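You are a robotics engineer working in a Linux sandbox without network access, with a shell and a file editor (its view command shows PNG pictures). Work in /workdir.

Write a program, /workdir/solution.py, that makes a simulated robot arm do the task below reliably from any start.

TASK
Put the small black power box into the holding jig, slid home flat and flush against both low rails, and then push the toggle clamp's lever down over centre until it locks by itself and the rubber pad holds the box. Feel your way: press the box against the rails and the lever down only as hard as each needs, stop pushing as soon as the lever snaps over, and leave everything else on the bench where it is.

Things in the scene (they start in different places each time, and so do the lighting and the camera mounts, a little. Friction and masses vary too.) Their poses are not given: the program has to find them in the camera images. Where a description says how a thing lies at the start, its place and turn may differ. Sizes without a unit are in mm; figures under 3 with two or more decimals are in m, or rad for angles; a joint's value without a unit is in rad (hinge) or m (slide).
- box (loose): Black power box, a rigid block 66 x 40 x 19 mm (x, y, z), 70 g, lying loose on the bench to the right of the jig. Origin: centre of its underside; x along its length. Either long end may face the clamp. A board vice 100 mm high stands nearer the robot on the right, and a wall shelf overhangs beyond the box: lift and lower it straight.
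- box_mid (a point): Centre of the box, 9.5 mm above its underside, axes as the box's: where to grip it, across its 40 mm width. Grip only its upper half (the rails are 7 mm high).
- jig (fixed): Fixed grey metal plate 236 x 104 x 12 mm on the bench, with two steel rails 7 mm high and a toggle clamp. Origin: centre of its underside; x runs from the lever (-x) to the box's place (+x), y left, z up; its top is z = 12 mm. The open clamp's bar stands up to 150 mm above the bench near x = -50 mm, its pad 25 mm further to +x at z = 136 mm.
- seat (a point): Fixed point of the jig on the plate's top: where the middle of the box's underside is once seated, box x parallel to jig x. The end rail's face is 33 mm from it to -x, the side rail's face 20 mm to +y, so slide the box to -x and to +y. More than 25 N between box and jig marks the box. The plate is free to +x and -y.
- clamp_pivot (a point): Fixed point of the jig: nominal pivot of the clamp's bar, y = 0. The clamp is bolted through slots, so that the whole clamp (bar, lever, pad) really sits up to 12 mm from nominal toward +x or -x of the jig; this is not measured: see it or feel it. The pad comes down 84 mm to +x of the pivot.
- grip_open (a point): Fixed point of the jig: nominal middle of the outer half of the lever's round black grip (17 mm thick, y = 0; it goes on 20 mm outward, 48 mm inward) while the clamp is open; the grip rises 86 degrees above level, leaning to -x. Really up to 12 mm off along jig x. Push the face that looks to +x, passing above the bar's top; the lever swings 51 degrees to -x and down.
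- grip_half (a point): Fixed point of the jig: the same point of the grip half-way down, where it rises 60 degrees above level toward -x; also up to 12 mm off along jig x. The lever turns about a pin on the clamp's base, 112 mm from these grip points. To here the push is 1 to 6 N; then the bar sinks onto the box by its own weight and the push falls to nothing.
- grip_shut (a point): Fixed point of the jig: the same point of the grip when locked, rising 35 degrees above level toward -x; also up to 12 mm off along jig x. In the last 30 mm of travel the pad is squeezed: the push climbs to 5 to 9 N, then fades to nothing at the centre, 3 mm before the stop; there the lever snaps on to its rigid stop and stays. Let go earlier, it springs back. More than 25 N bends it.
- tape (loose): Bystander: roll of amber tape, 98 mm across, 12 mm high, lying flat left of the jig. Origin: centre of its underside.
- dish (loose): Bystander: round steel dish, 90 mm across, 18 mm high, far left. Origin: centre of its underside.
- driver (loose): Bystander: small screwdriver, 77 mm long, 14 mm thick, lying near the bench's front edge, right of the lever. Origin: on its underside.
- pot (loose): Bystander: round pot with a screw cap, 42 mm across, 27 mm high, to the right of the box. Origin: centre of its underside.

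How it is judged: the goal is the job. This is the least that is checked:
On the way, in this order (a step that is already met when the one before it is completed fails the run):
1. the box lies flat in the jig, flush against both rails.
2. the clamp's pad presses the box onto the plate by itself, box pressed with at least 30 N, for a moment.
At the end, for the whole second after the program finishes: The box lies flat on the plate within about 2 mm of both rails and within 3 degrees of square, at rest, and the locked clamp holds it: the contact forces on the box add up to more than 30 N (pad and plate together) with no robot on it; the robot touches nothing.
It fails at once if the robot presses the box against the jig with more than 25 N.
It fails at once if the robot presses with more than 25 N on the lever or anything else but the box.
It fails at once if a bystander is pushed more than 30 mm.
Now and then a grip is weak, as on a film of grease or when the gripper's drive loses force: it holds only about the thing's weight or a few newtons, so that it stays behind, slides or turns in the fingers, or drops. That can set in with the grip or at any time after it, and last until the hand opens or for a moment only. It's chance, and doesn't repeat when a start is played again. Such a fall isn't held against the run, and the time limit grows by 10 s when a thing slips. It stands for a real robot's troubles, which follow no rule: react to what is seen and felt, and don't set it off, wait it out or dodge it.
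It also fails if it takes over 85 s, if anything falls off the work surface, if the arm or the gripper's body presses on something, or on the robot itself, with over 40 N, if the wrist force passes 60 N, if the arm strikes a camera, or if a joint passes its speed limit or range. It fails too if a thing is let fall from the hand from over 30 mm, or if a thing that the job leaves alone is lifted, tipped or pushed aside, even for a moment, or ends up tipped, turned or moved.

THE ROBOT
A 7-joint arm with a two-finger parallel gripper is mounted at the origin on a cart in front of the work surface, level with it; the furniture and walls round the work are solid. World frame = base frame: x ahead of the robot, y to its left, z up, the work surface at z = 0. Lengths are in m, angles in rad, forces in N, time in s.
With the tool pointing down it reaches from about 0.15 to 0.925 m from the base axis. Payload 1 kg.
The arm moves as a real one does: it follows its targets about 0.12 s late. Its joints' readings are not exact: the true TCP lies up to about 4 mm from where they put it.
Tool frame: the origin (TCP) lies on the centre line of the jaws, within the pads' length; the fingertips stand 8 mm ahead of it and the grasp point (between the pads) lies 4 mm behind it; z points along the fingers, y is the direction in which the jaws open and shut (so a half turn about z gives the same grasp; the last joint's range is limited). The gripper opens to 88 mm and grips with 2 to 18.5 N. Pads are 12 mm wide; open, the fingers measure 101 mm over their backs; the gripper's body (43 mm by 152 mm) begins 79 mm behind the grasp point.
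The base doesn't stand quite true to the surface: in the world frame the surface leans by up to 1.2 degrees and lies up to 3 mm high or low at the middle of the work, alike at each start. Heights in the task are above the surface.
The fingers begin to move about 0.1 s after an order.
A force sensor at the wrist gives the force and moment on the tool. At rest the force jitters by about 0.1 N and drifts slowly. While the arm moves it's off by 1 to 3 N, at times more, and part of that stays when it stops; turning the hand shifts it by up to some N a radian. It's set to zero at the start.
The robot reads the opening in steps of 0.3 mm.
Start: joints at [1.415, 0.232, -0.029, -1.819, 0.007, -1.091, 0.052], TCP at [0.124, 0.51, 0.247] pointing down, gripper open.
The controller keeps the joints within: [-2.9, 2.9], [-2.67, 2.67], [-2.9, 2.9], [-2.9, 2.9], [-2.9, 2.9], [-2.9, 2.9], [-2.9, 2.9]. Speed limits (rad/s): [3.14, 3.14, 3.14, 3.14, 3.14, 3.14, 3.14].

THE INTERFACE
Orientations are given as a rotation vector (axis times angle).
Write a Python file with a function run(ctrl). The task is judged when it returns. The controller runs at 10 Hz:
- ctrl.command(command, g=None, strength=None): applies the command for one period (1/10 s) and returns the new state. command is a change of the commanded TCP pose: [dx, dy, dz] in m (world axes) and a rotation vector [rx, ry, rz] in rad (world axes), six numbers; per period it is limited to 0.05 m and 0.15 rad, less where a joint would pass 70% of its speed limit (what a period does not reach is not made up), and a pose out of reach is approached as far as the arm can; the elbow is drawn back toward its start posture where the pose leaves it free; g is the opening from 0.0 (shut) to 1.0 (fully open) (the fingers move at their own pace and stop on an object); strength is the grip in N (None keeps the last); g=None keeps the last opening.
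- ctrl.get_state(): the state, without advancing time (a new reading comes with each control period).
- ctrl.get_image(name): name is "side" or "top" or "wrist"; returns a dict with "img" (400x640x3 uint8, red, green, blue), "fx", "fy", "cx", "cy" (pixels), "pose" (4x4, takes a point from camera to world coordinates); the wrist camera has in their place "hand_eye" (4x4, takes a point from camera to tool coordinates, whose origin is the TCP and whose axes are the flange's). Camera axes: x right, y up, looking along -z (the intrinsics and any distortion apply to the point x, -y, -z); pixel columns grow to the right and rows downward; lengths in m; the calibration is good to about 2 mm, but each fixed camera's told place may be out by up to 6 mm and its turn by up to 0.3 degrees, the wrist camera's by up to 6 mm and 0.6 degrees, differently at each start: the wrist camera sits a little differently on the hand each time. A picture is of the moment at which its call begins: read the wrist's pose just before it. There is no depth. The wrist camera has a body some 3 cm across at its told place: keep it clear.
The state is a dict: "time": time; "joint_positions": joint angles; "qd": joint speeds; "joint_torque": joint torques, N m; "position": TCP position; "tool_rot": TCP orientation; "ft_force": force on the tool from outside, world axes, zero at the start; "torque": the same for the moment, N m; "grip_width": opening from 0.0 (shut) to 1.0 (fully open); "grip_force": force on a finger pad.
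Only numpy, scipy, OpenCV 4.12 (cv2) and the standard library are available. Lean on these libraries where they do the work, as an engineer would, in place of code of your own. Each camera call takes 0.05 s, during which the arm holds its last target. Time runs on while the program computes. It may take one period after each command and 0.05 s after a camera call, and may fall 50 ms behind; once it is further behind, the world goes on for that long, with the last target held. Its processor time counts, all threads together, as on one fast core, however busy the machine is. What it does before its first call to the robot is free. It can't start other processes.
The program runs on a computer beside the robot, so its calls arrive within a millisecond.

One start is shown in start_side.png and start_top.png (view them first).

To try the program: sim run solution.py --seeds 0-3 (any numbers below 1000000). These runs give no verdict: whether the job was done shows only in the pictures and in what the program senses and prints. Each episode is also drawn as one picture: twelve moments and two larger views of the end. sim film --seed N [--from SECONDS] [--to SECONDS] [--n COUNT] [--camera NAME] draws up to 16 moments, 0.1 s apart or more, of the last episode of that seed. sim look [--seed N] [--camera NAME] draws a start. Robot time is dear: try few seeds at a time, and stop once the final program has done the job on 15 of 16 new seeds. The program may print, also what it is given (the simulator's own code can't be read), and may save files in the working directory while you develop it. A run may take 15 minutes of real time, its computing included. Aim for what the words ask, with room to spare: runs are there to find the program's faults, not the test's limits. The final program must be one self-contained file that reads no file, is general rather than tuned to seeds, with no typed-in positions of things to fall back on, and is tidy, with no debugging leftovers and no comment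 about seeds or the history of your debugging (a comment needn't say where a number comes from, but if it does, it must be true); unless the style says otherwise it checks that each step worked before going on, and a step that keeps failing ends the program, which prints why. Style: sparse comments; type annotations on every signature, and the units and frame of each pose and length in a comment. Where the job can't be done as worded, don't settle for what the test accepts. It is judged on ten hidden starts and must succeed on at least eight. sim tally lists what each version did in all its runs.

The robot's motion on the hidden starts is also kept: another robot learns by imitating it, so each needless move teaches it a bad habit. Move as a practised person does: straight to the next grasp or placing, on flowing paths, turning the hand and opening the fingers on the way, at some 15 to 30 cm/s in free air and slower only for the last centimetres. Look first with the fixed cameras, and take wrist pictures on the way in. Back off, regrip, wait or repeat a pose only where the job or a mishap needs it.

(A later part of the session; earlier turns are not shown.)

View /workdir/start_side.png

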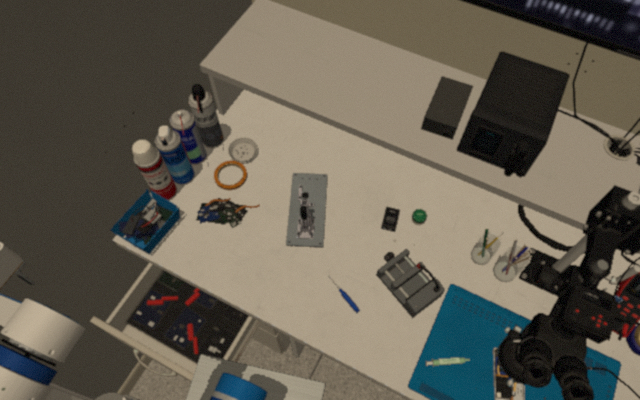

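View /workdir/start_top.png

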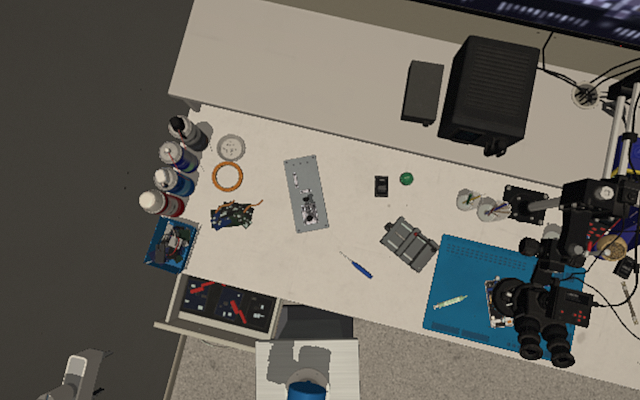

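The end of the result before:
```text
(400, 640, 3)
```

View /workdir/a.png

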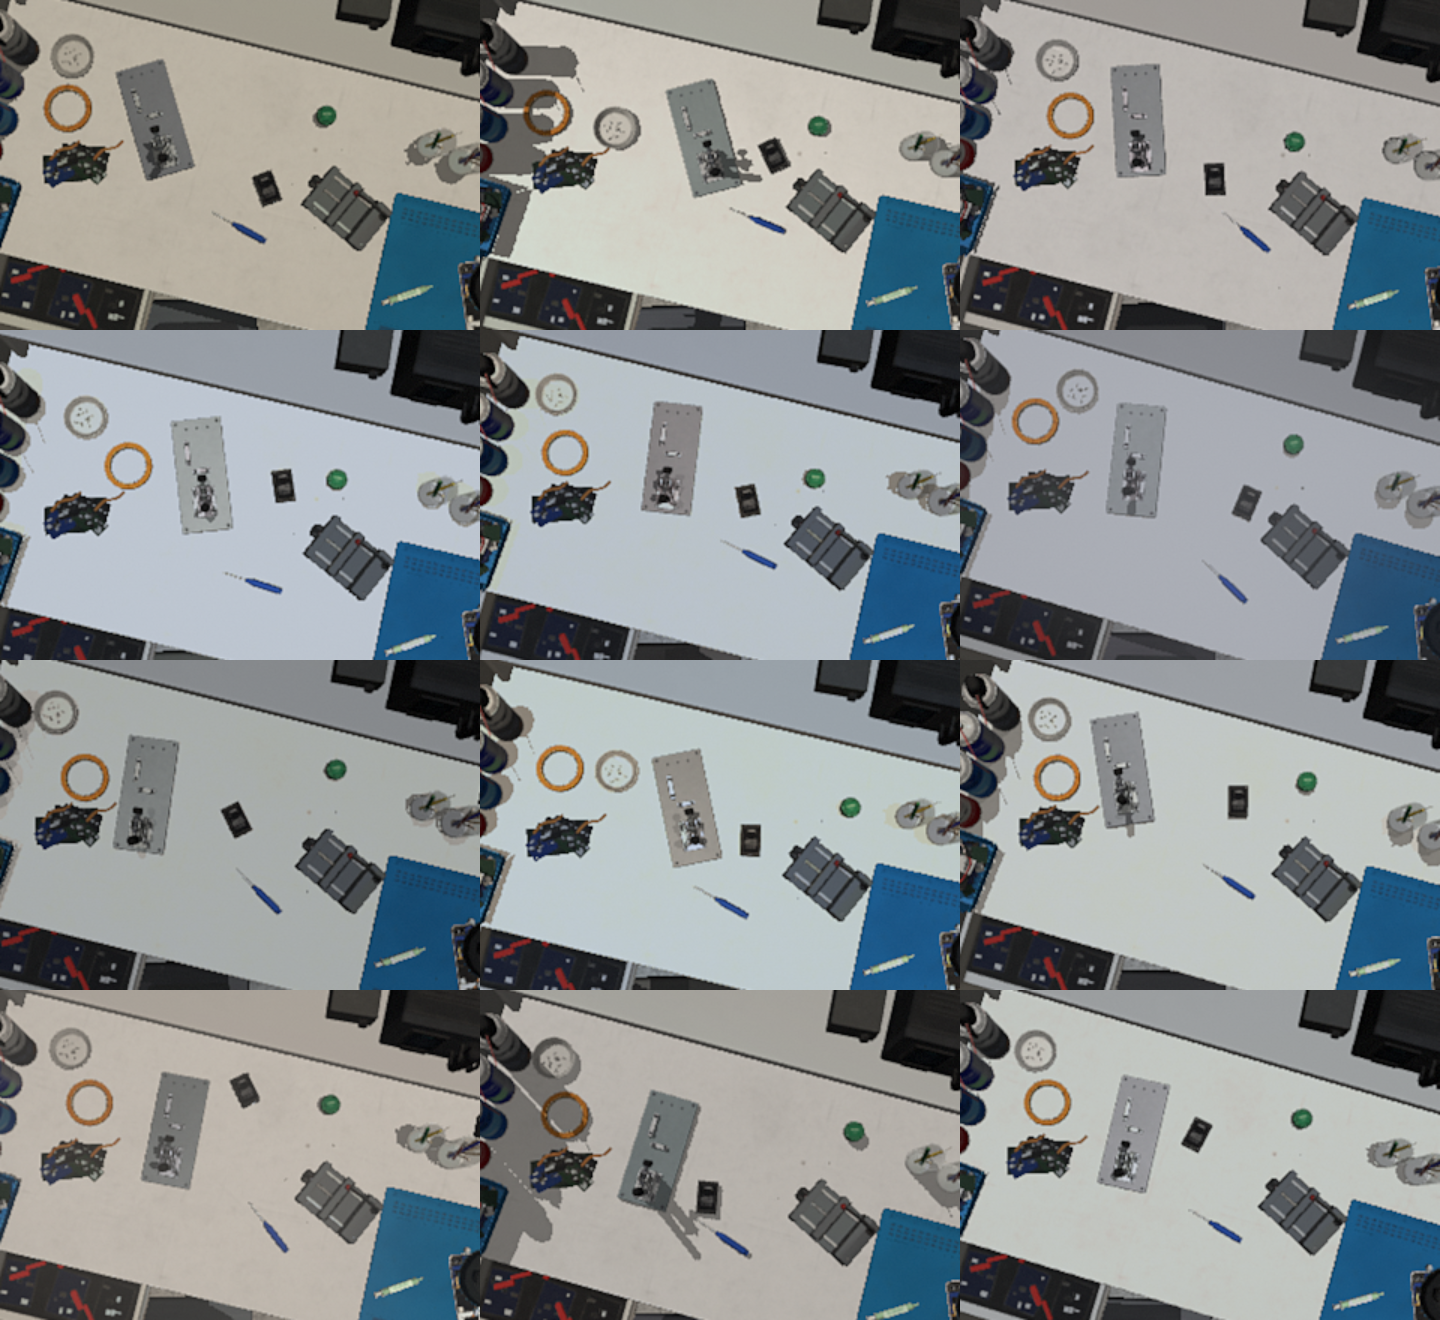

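```bash
cd /workdir; cat > geo.py <<'E'
import pickle,cv2,numpy as np
def ray(c,u,v):
    d=c['pose'][:3,:3]@np.array([(u-c['cx'])/c['fx'],-(v-c['cy'])/c['fy'],-1]);return c['pose'][:3,3],d/np.linalg.norm(d)
def hit(c,u,v,z):
    o,d=ray(c,u,v);return o+d*(z-o[2])/d[2]
def tri(obs):
    A=0;b=0
    for c,u,v in obs:
        o,d=ray(c,u,v);M=np.eye(3)-np.outer(d,d);A=A+M;b=b+M@o
    return np.linalg.solve(A,b)
def proj(c,P):
    P=np.atleast_2d(P);q=(P-c['pose'][:3,3])@c['pose'][:3,:3]
    return np.c_[c['cx']+c['fx']*q[:,0]/-q[:,2],c['cy']-c['fy']*q[:,1]/-q[:,2]]
E
python3 -c "
from geo import *
d=pickle.load(open('probe.pkl','rb'));S,T=d['side'],d['top']
p=tri([(S,191,73),(T,168,87)]);print('shelf corner',p)
print([hit(T,u,v,p[2]) for u,v in [(312,121),(450,156)]])
print('bottle',tri([(S,135,157),(T,143,200)]),tri([(S,191,100),(T,176,121)]))
for u,v in [(262,853),(417,900),(310,1258),(152,1210),(650,1038),(265,1072),(233,1167),(288,1042),(268,972)]: print(hit(T,250+u/5,130+(v-700)/5,.012))
print(tri([(S,260+202/5,150+243/5),(T,250+265/5,130+372/5)]),tri([(S,260+148/5,150+300/5),(T,250+233/5,130+467/5)]))
"
```

```text
shelf corner [0.88645286 0.37440456 0.19283708]
[array([ 0.79282527, -0.02817831,  0.19283708]), array([ 0.69645984, -0.40715509,  0.19283708])]
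bottle [0.56829528 0.42221663 0.21594187] [0.79099146 0.34832185 0.19048806]
[0.71708733 0.00107814 0.012     ]
[ 0.68766843 -0.09607443  0.012     ]
[ 0.464321   -0.02985826  0.012     ]
[0.49350152 0.0675881  0.012     ]
[ 0.60130037 -0.24101502  0.012     ]
[ 0.57917596 -0.00155445  0.012     ]
[0.52016087 0.01788233 0.012     ]
[ 0.59795483 -0.01574021  0.012     ]
[ 0.64180773 -0.0030824   0.012     ]
[ 0.56839424 -0.00077879  0.11509791] [0.51186631 0.01563128 0.15067282]
```

```bash
cd /workdir; cat > survey.py <<'E'
import numpy as np, pickle, cv2
from scipy.spatial.transform import Rotation as Rot
def down(yaw,pitch=0,roll=0):
    return Rot.from_euler('z',yaw)*Rot.from_euler('y',pitch)*Rot.from_euler('x',np.pi+roll)
def run(ctrl):
    s=ctrl.get_state()
    cur=[s['position'].copy(),Rot.from_rotvec(s['tool_rot'])]
    shots=[];log=[]
    d={n:ctrl.get_image(n) for n in ['side','top']}
    def move(p,R,v=0.2):
        p0,R0=cur;rv=(R*R0.inv()).as_rotvec()
        n=int(max(np.linalg.norm(p-p0)/v,np.linalg.norm(rv)/0.7,0.4)*10)+1
        f=0
        for i in range(1,n+1):
            t=i/n;g=t*t*(3-2*t)
            s=ctrl.command(np.r_[(p-p0)*(g-f),rv*(g-f)]);f=g;log.append((s,p0+(p-p0)*g))
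        cur[:]=[p,R]
        for i in range(5): s=ctrl.command(np.zeros(6));log.append((s,p))
        print(np.round(s['position']-p,4),np.round((Rot.from_rotvec(s['tool_rot'])*R.inv()).as_rotvec(),4),np.round(s['ft_force'],1),np.round(s['joint_positions'],2))
        s=ctrl.get_state();im=ctrl.get_image('wrist');im['s']=s;shots.append(im)
    yaw=np.radians(-17);C=np.array([.5906,-.0143,0]);J=Rot.from_euler('z',yaw)
    W=lambda x,y,z:C+J.apply([x,y,z])
    move(W(-.05,.12,.25),down(yaw+.3))
    move(W(-.05,0,.25),down(yaw))
    move(W(.02,0,.22),down(yaw))
    move(W(.05,0,.20),down(yaw))
    move(W(.055,0,.10),down(yaw))
    move(W(.055,0,.22),down(yaw))
    move(W(-.04,-.10,.22),down(yaw-np.pi/2))
    move(W(-.04,-.10,.15),down(yaw-np.pi/2,.5))
    move(W(-.04,-.10,.23),down(yaw-np.pi/2))
    move(W(-.04,.08,.23),down(yaw+np.pi/2))
    move(W(-.04,.10,.15),down(yaw+np.pi/2,.5))
    move(W(-.04,.08,.24),down(yaw+.5))
    move(np.array([.60,-.241,.22]),down(.2))
    move(np.array([.60,-.241,.10]),down(.2))
    d['shots']=shots;d['log']=log
    pickle.dump(d,open('survey.pkl','wb'))
E
sim run survey.py --seeds 0; python3 -c "
from geo import *
d=pickle.load(open('survey.pkl','rb'));im=[s['img'][:,:,::-1] for s in d['shots']];im+=[im[0]*0]*(15-len(im))
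cv2.imwrite('a.png',np.vstack([np.hstack(im[i:i+3]) for i in range(0,15,3)]))"
```

View /workdir/a.png

```text
seed 0: ran (28.4 s)
  peaks (forces smoothed over 0.04 s; joint_speed as a share of its limit): {'wrist_N': 0.55, 'joint_speed': 0.35}
  printed:
    [0.0003 0.0004 0.0001] [-0.0002 -0.0002  0.0004] [ 0.8 -1.1 -0.1] [ 0.45  0.39 -0.27 -1.63  0.11 -1.14  0.15]
    [ 0.0002  0.0003 -0.    ] [-0.0002 -0.0002  0.0003] [ 1.  -1.4 -0.1] [ 0.27  0.3  -0.26 -1.74  0.09 -1.11  0.28]
    [0.0009 0.0003 0.0004] [-0.0003 -0.0015  0.0007] [ 1.3 -1.4  0.2] [ 0.14  0.43 -0.16 -1.62  0.07 -1.1   0.25]
    [0.001  0.0002 0.0001] [-0.0004 -0.001   0.0004] [ 1.  -1.6  0.1] [ 0.07  0.48 -0.09 -1.58  0.05 -1.08  0.26]
    [ 0.0001  0.0001 -0.0004] [-0.0003  0.0002  0.0001] [ 1.  -1.5  0.1] [ 0.03  0.59 -0.05 -1.66  0.03 -0.9   0.27]
    [-0.      0.0001 -0.0005] [-0.0002  0.0007  0.    ] [ 1.  -1.5 -0.1] [ 0.01  0.46 -0.02 -1.56  0.01 -1.12  0.29]
    [0.0001 0.     0.    ] [-0.0003  0.0002 -0.0001] [-0.5 -2.4 -0.2] [ 0.06  0.3  -0.23 -1.81  0.08 -1.04  1.67]
    [ 0.0002  0.0006 -0.0003] [0.0002 0.0007 0.0013] [-0.7 -2.2 -0.7] [-0.39  0.4  -0.   -1.89  0.6  -1.    1.11]
    [-0.0004 -0.0007 -0.0002] [-0.0008  0.0009 -0.0016] [-0.7 -2.6 -0.2] [-0.07  0.27 -0.07 -1.82  0.02 -1.06  1.72]
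    [0.     0.0001 0.    ] [ 0.0002 -0.      0.0002] [-0.   0.1  0. ] [ 0.01  0.31  0.21 -1.74 -0.07 -1.09 -1.02]
    [ 0.0001 -0.0005  0.0006] [-0.     -0.0008 -0.001 ] [ 0.   0.2 -0.5] [ 0.35  0.58  0.05 -1.65 -0.42 -1.28 -0.68]
    [ 0.0002 -0.0001 -0.    ] [-0.0001 -0.0002 -0.0005] [ 0.9 -1.  -0. ] [ 0.26  0.35 -0.1  -1.69  0.04 -1.11 -0.05]
    [ 0.0008  0.0004 -0.0005] [0.     0.0001 0.0011] [ 0.8 -0.9  0.1] [-0.28  0.48 -0.08 -1.54  0.04 -1.13 -0.57]
    [ 0.0002  0.     -0.0001] [-0.0001 -0.0002  0.    ] [ 0.9 -1.   0.1] [-0.31  0.59 -0.04 -1.65  0.03 -0.9  -0.55]
seed 0 drawn, picture: /workdir/pics/film_2_0.png
1 run
```

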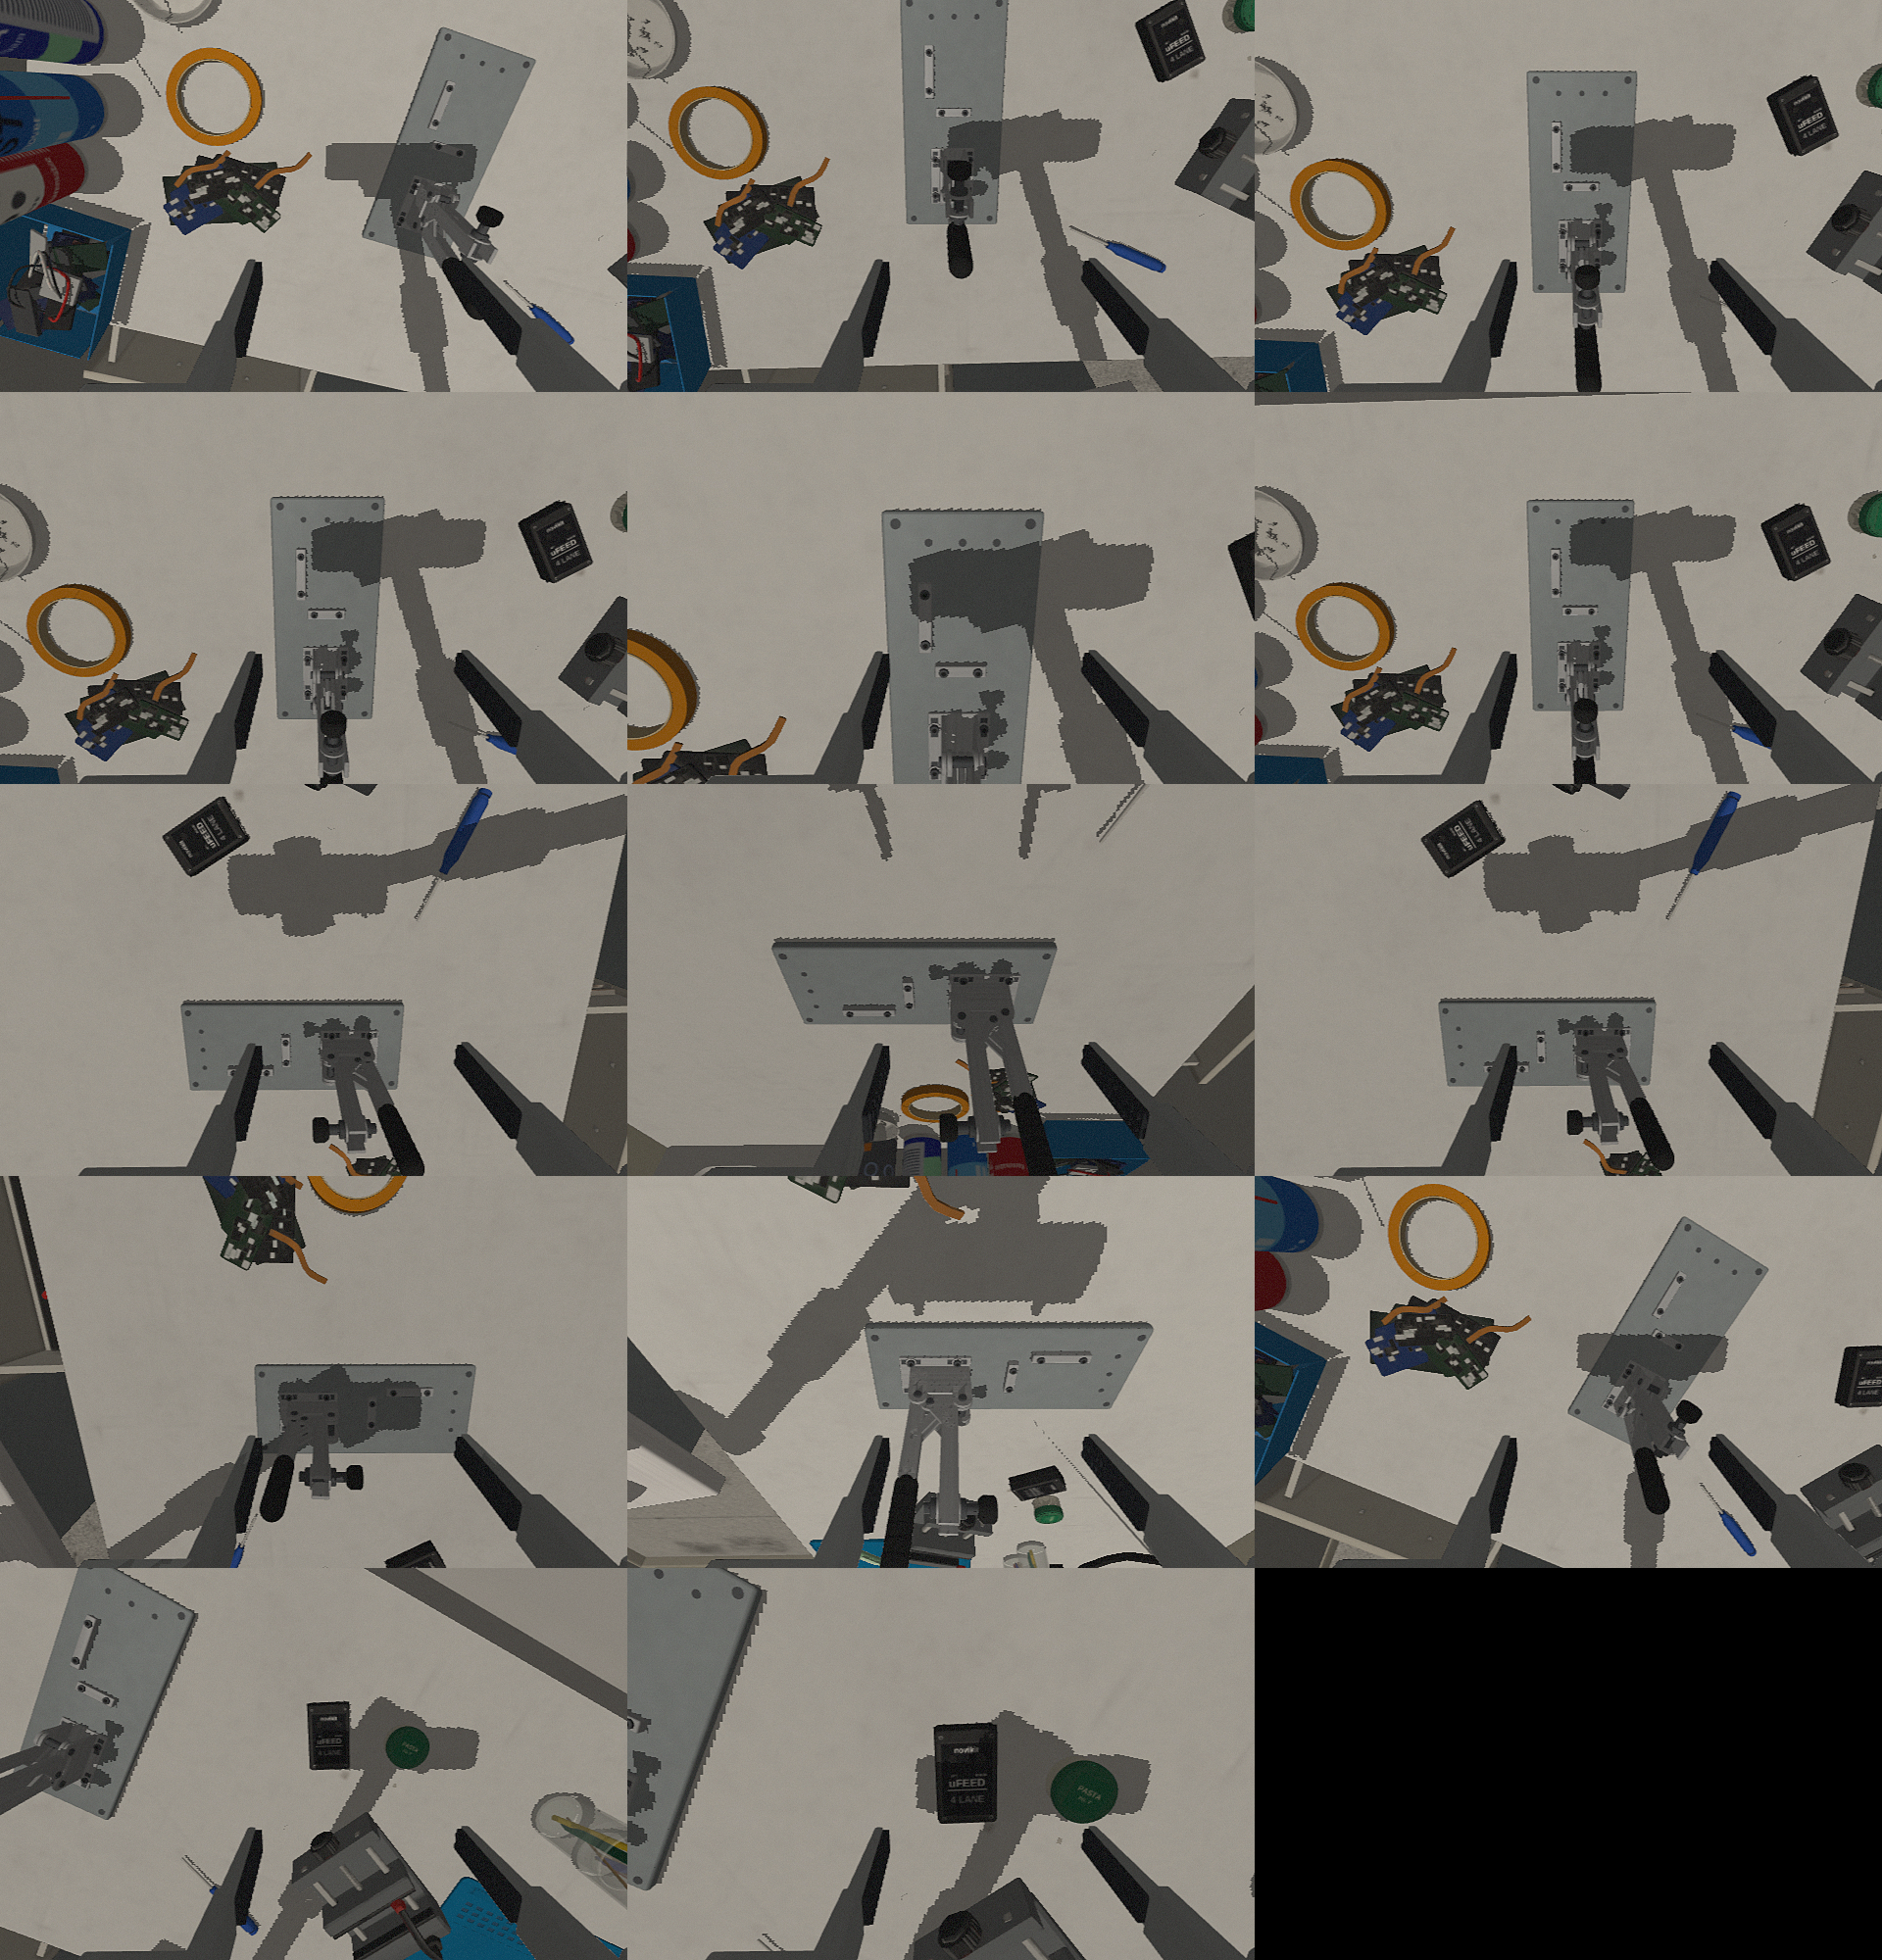

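```bash
cd /workdir; cat >> geo.py <<'E'
from scipy.spatial.transform import Rotation as Rot
def wp(s):
    T=np.eye(4);T[:3,:3]=Rot.from_rotvec(s['s']['tool_rot']).as_matrix();T[:3,3]=s['s']['position'];s['tool']=T;s['pose']=T@s['hand_eye'];return s
def crop(s,x0,y0,w,h,k=4,gain=1.5):
    im=cv2.resize(s['img'][y0:y0+h,x0:x0+w,::-1],None,fx=k,fy=k,interpolation=cv2.INTER_CUBIC)
    return cv2.convertScaleAbs(im,alpha=gain)
E
python3 -c "
from geo import *
d=pickle.load(open('survey.pkl','rb'));S=d['shots']
cv2.imwrite('a.png',np.vstack([crop(S[7],140,140,320,260),crop(S[10],230,140,320,260)]))
cv2.imwrite('b.png',np.hstack([crop(S[3],250,90,160,310),crop(S[4],250,90,190,310)]))
"
```

View /workdir/a.png

View /workdir/b.png

View /workdir/pics/film_2_0.png

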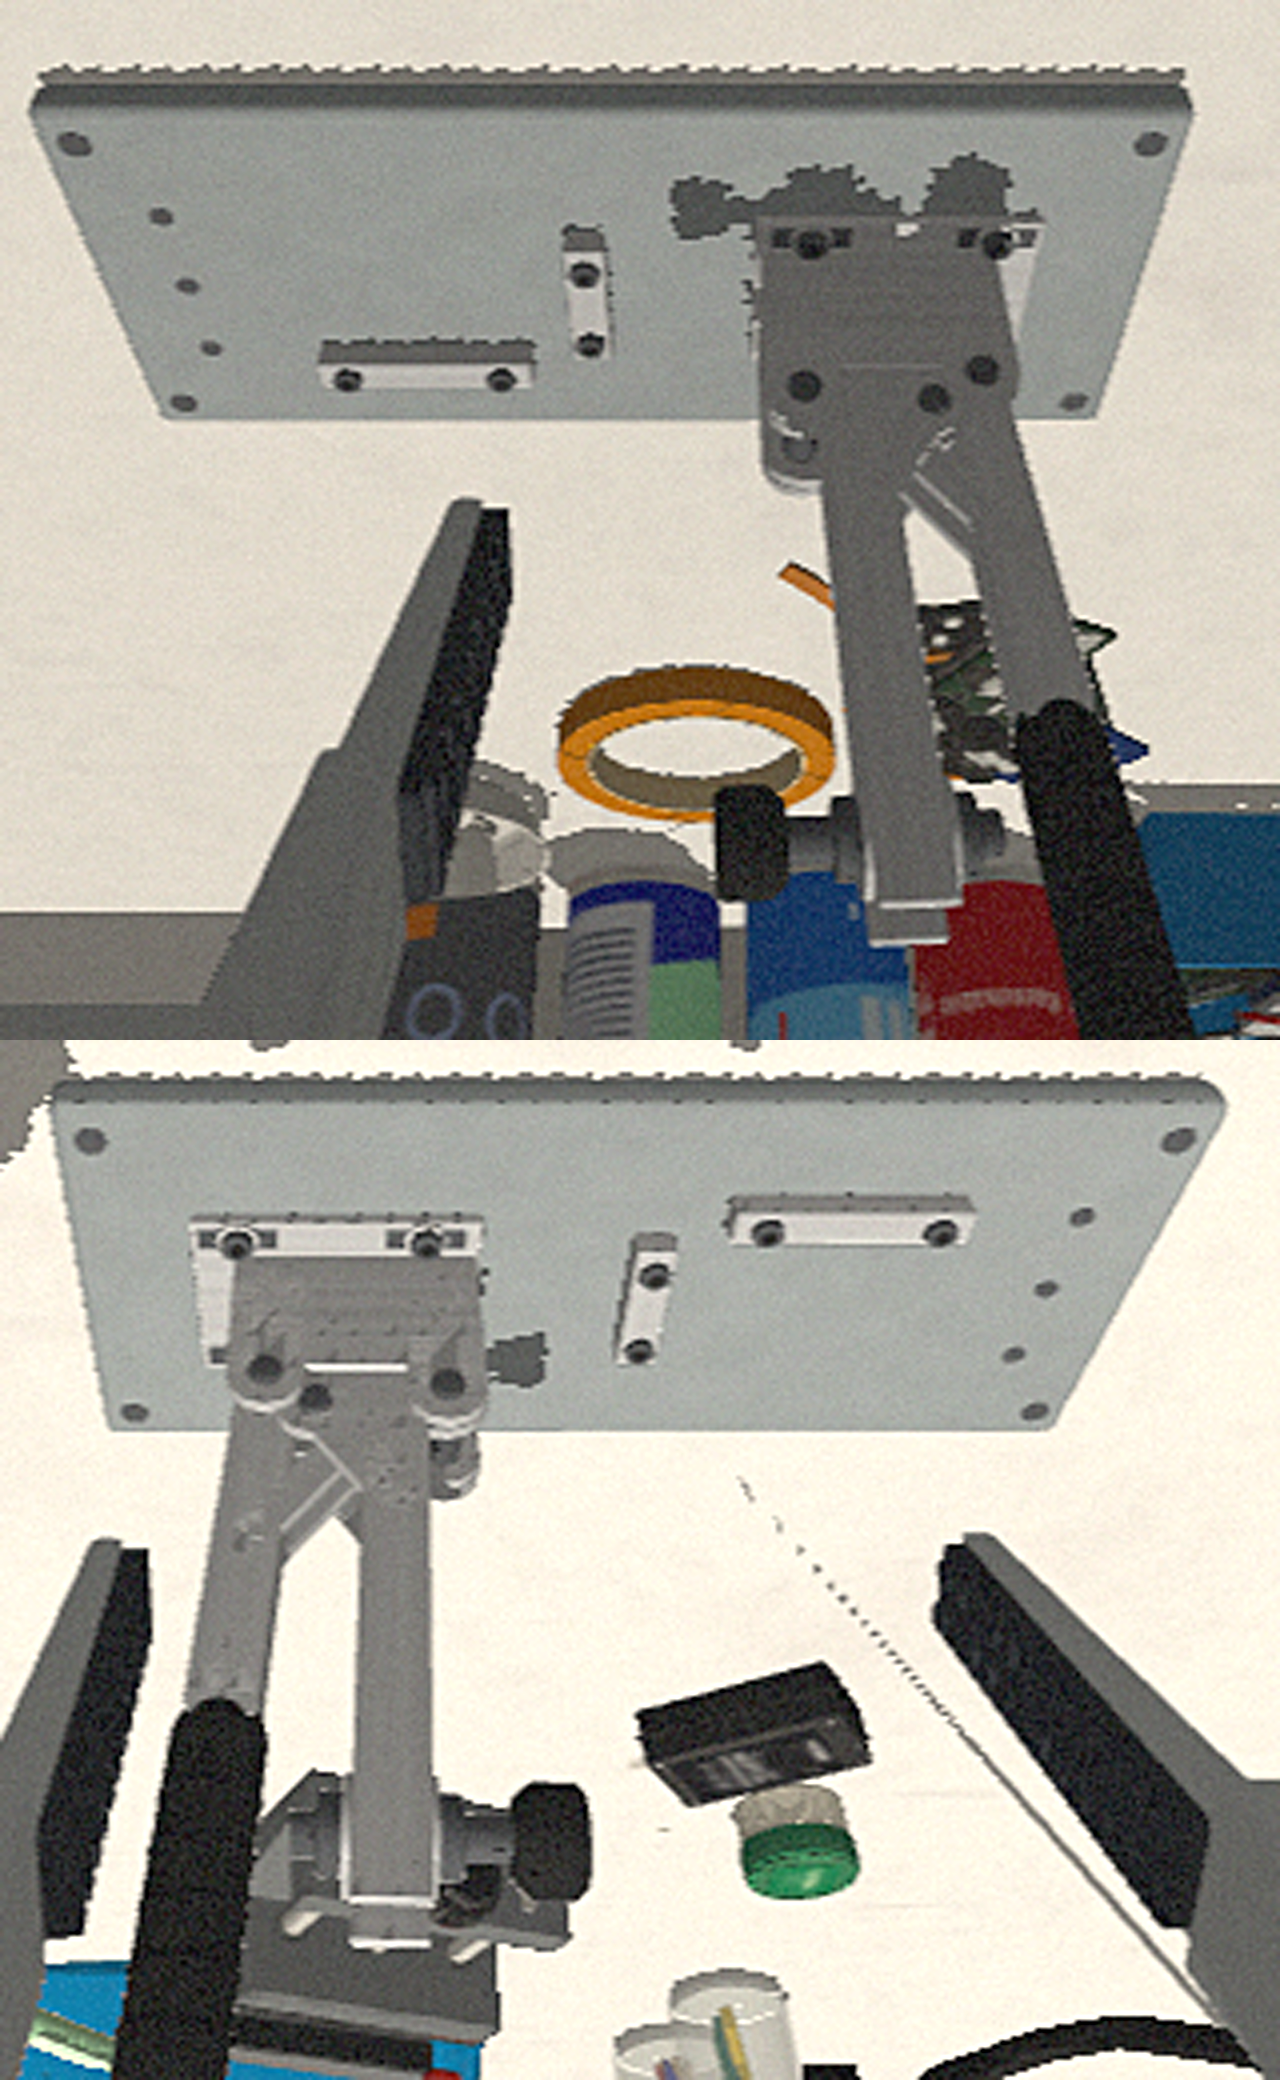

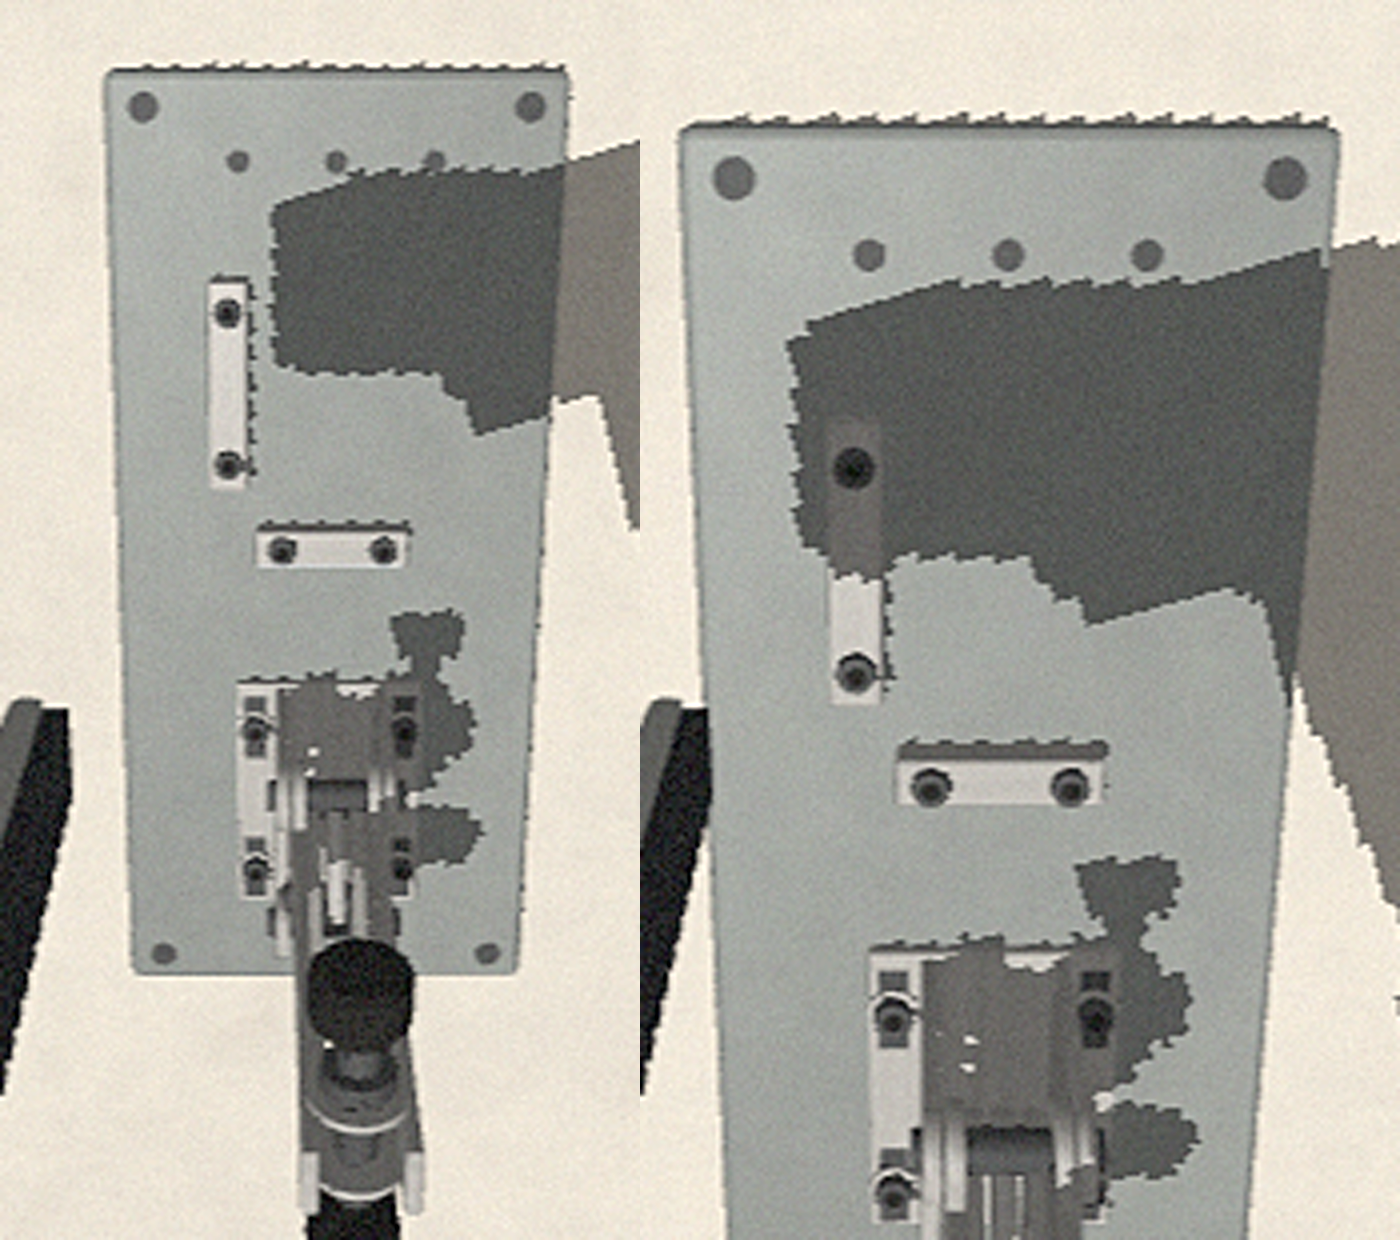

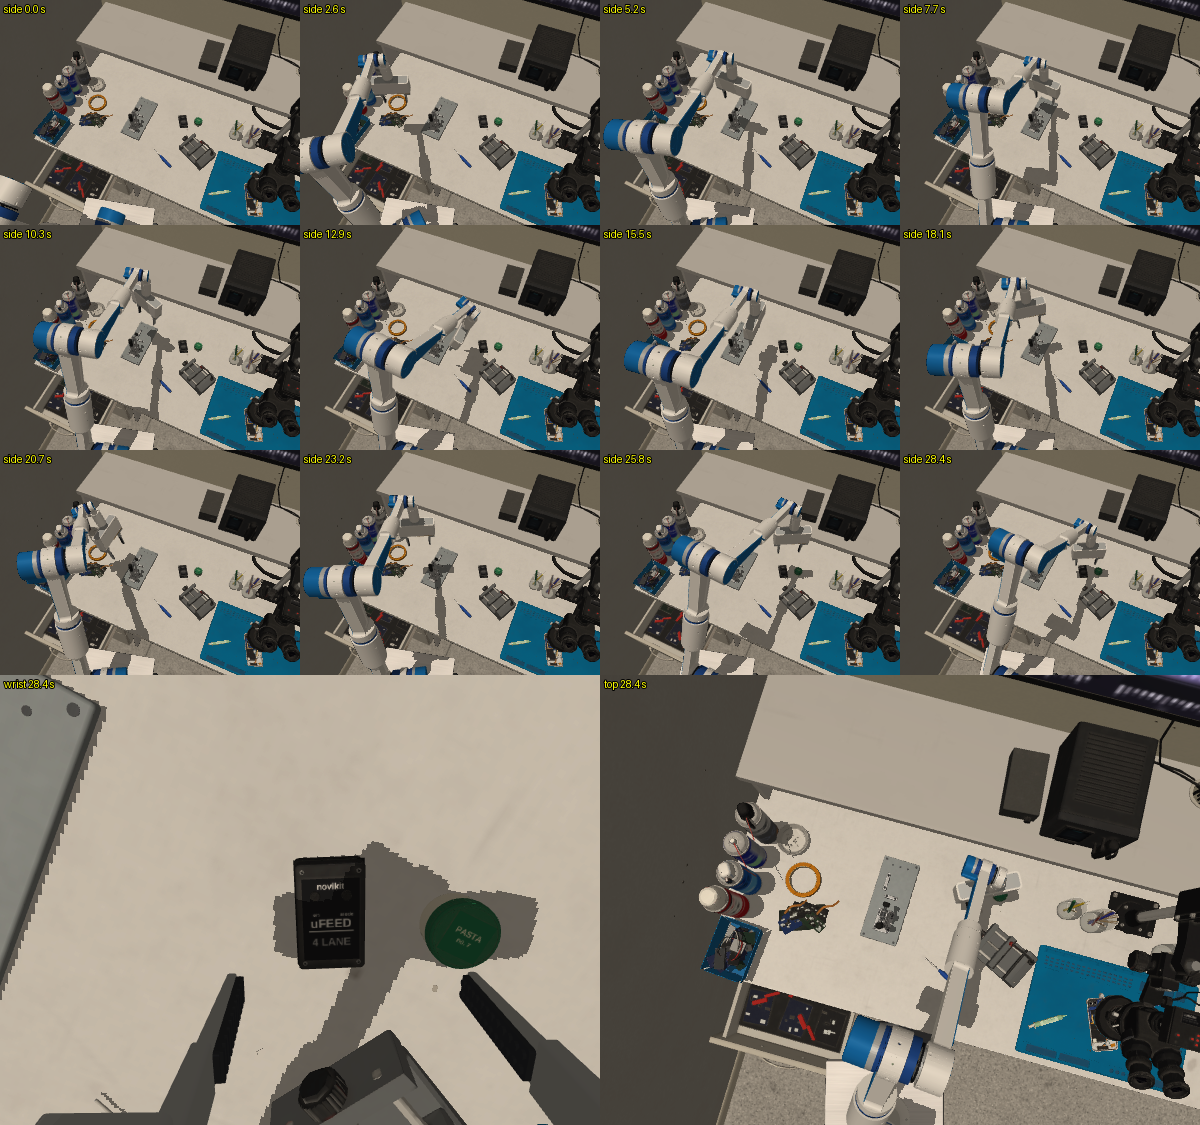

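```bash
cd /workdir; cat > ba.py <<'E'
from geo import *
from scipy.optimize import least_squares
np.set_printoptions(precision=1,suppress=True)
d=pickle.load(open('survey.pkl','rb'));S=[wp(s) for s in d['shots']]
C={7:((140,140,0,0),dict(hpm=(74,143),hmm=(1151,144),hpp=(183,403),hmp=(1074,402),sm=(161,216),s0=(187,285),sp=(211,348),r1=(347,381),r0=(502,380),em=(584,274),ep=(590,345),bfm=(812,245),brm=(996,245))),
10:((230,140,0,1040),dict(hmp=(90,1141),hpp=(1178,1140),hmm=(134,1412),hpm=(1035,1411),sp=(1082,1217),s0=(1046,1289),sm=(1014,1355),r0=(767,1234),r1=(941,1234),ep=(654,1276),em=(638,1352),brp=(236,1246),bfp=(427,1246))),
3:((250,90,0,0),dict(hpp=(143,106),hpm=(530,106),hmp=(163,953),hmm=(488,953),sp=(238,161),s0=(336,161),sm=(435,161),r1=(227,313),r0=(227,465),ep=(282,550),em=(384,550),bfp=(255,731),bfm=(404,731),brp=(255,870),brm=(402,868))),
4:((250,90,640,0),dict(hpp=(733,178),hpm=(1285,178),sp=(869,255),s0=(1008,255),sm=(1147,255),r1=(853,467),r0=(856,674),ep=(930,789),em=(1070,789),bfp=(892,1018),bfm=(1095,1018),brp=(891,1194)))}
def px(i,u,v):
    x0,y0,a,b=C[i][0];return x0+(u-a+.5)/4-.5,y0+(v-b+.5)/4-.5
obs=[(i,k,*px(i,*uv)) for i in C for k,uv in C[i][1].items()]
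K=sorted({o[1] for o in obs})
P0=np.array([tri([(S[i],u,v) for i,kk,u,v in obs if kk==k]) for k in K])
def T6(x):
    T=np.eye(4);T[:3,:3]=Rot.from_rotvec(x[3:6]).as_matrix();T[:3,3]=x[:3];return T
def cam(i,x):
    c=dict(S[i]);c['pose']=S[i]['tool']@S[i]['hand_eye']@T6(x);return c
def f(x):
    P=x[7:].reshape(-1,3);r=[]
    for i,k,u,v in obs:
        c=cam(i,x);q=proj(c,P[K.index(k)])[0];cc=np.array([c['cx'],c['cy']]);n=(q-cc)/c['fx']
        r+=list(cc+n*c['fx']*(1+x[6]*n@n)-[u,v])
    return np.r_[r,x[:3]/.004*.3,x[3:6]/.006*.3]
r=least_squares(f,np.r_[np.zeros(7),P0.ravel()],x_scale=.001);x=r.x
print('rms',np.sqrt(np.mean(r.fun**2)),x[:3]*1e3,np.degrees(x[3:6])*10,'k',x[6]*100)
P=dict(zip(K,x[7:].reshape(-1,3)))
o=(P['hpp']+P['hpm']+P['hmp']+P['hmm'])/4
ex=P['hpp']+P['hpm']-P['hmp']-P['hmm'];ey=P['hpp']-P['hpm']+P['hmp']-P['hmm'];ex/=np.linalg.norm(ex);ez=np.cross(ex,ey);ez/=np.linalg.norm(ez);ey=np.cross(ez,ex)
R=np.c_[ex,ey,ez];o=o-ez*.012;print(o*1e3,ez*1e3)
for k in K: print(k,(P[k]-o)@R*1e3)
TJ=np.eye(4);TJ[:3,:3]=R;TJ[:3,3]=o
def jc(i):
    c=cam(i,x);c['pose']=np.linalg.inv(TJ)@c['pose'];return c
def hy(i,u,v,y,ax=1):
    o,dd=ray(jc(i),*px(i,u,v));return (o+dd*(y-o[ax])/dd[ax])*1e3
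for y in (.012,.016):
  print('pins',y,[hy(7,*p,-y) for p in[(804,385),(933,398),(983,368)]],[hy(10,*p,y) for p in[(449,1383),(316,1397),(264,1367)]])
print('rail',[hy(4,*p,.019,2) for p in[(833,704),(880,704),(880,422),(897,760),(1103,760),(897,805)]])
print('plate',[hy(3,*p,.012,2) for p in[(106,72),(568,72),(132,973),(517,973)]])
# orthographic side views on y = 0
out=[]
for i in (6,7,9,10):
    X,Z=np.meshgrid(np.arange(-130,10,.2),np.arange(200,0,-.2))
    uv=proj(jc(i),np.c_[X.ravel(),0*X.ravel(),Z.ravel()]/1e3).astype('f4').reshape(*X.shape,2)
    im=cv2.convertScaleAbs(cv2.remap(S[i]['img'][:,:,::-1],uv,None,cv2.INTER_CUBIC),alpha=1.6)
    for xx in range(-120,10,20): cv2.line(im,((xx+130)*5,0),((xx+130)*5,999),(0,0,255));cv2.putText(im,str(xx),((xx+130)*5,15),0,.5,(0,0,255))
    for z in range(20,200,20): cv2.line(im,(0,(200-z)*5),(699,(200-z)*5),(0,0,255));cv2.putText(im,str(z),(0,(200-z)*5),0,.5,(0,0,255))
    out.append(im)
cv2.imwrite('a.png',np.vstack([np.hstack(out[:2]),np.hstack(out[2:])]))
E
python3 ba.py
```

View /workdir/a.png

```text
rms 0.20171903676401096 [-3.1  4.4 -1. ] [ 1.5 -5.  -3.7] k 0.4398867690971008
[590.7  -9.2  -1. ] [   0.7    2.8 1000. ]
bfm [-41.3 -18.7  17.5]
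bfp [-41.5  18.3  16.9]
brm [-80.6 -19.2  18. ]
brp [-81.5  18.4  16.7]
em [  7.5 -12.2  19.9]
ep [ 7.4 11.8 19.7]
hmm [-110.   -43.    11.9]
hmp [-110.    43.    12.1]
hpm [110.2 -43.   12.1]
hpp [109.8  43.   11.9]
r0 [28.8 24.4 19.8]
r1 [65.  24.4 19.8]
s0 [98.  -0.1 12.1]
sm [ 98.1 -22.1  12.2]
sp [97.9 21.9 12.1]
pins 0.012 [array([-38.2, -12. ,  50.5]), array([-63.9, -12. ,  53.9]), array([-75.1, -12. ,  46.2])] [array([-38.3,  12. ,  49.2]), array([-64.6,  12. ,  52.7]), array([-75. ,  12. ,  44.8])]
pins 0.016 [array([-37.8, -16. ,  53.7]), array([-63.1, -16. ,  57. ]), array([-74.1, -16. ,  49.5])] [array([-38.7,  16. ,  52.6]), array([-64.5,  16. ,  56. ]), array([-74.8,  16. ,  48.3])]
rail [array([23. , 28.2, 19. ]), array([23. , 20.3, 19. ]), array([72.5, 20.1, 19. ]), array([12.4, 17.4, 19. ]), array([ 12.4, -17.8,  19. ]), array([ 3.7, 17.4, 19. ])]
plate [array([117.1,  51.1,  12. ]), array([117.5, -50.7,  12. ]), array([-116.1,   51.1,   12. ]), array([-116.3,  -51.7,   12. ])]
```

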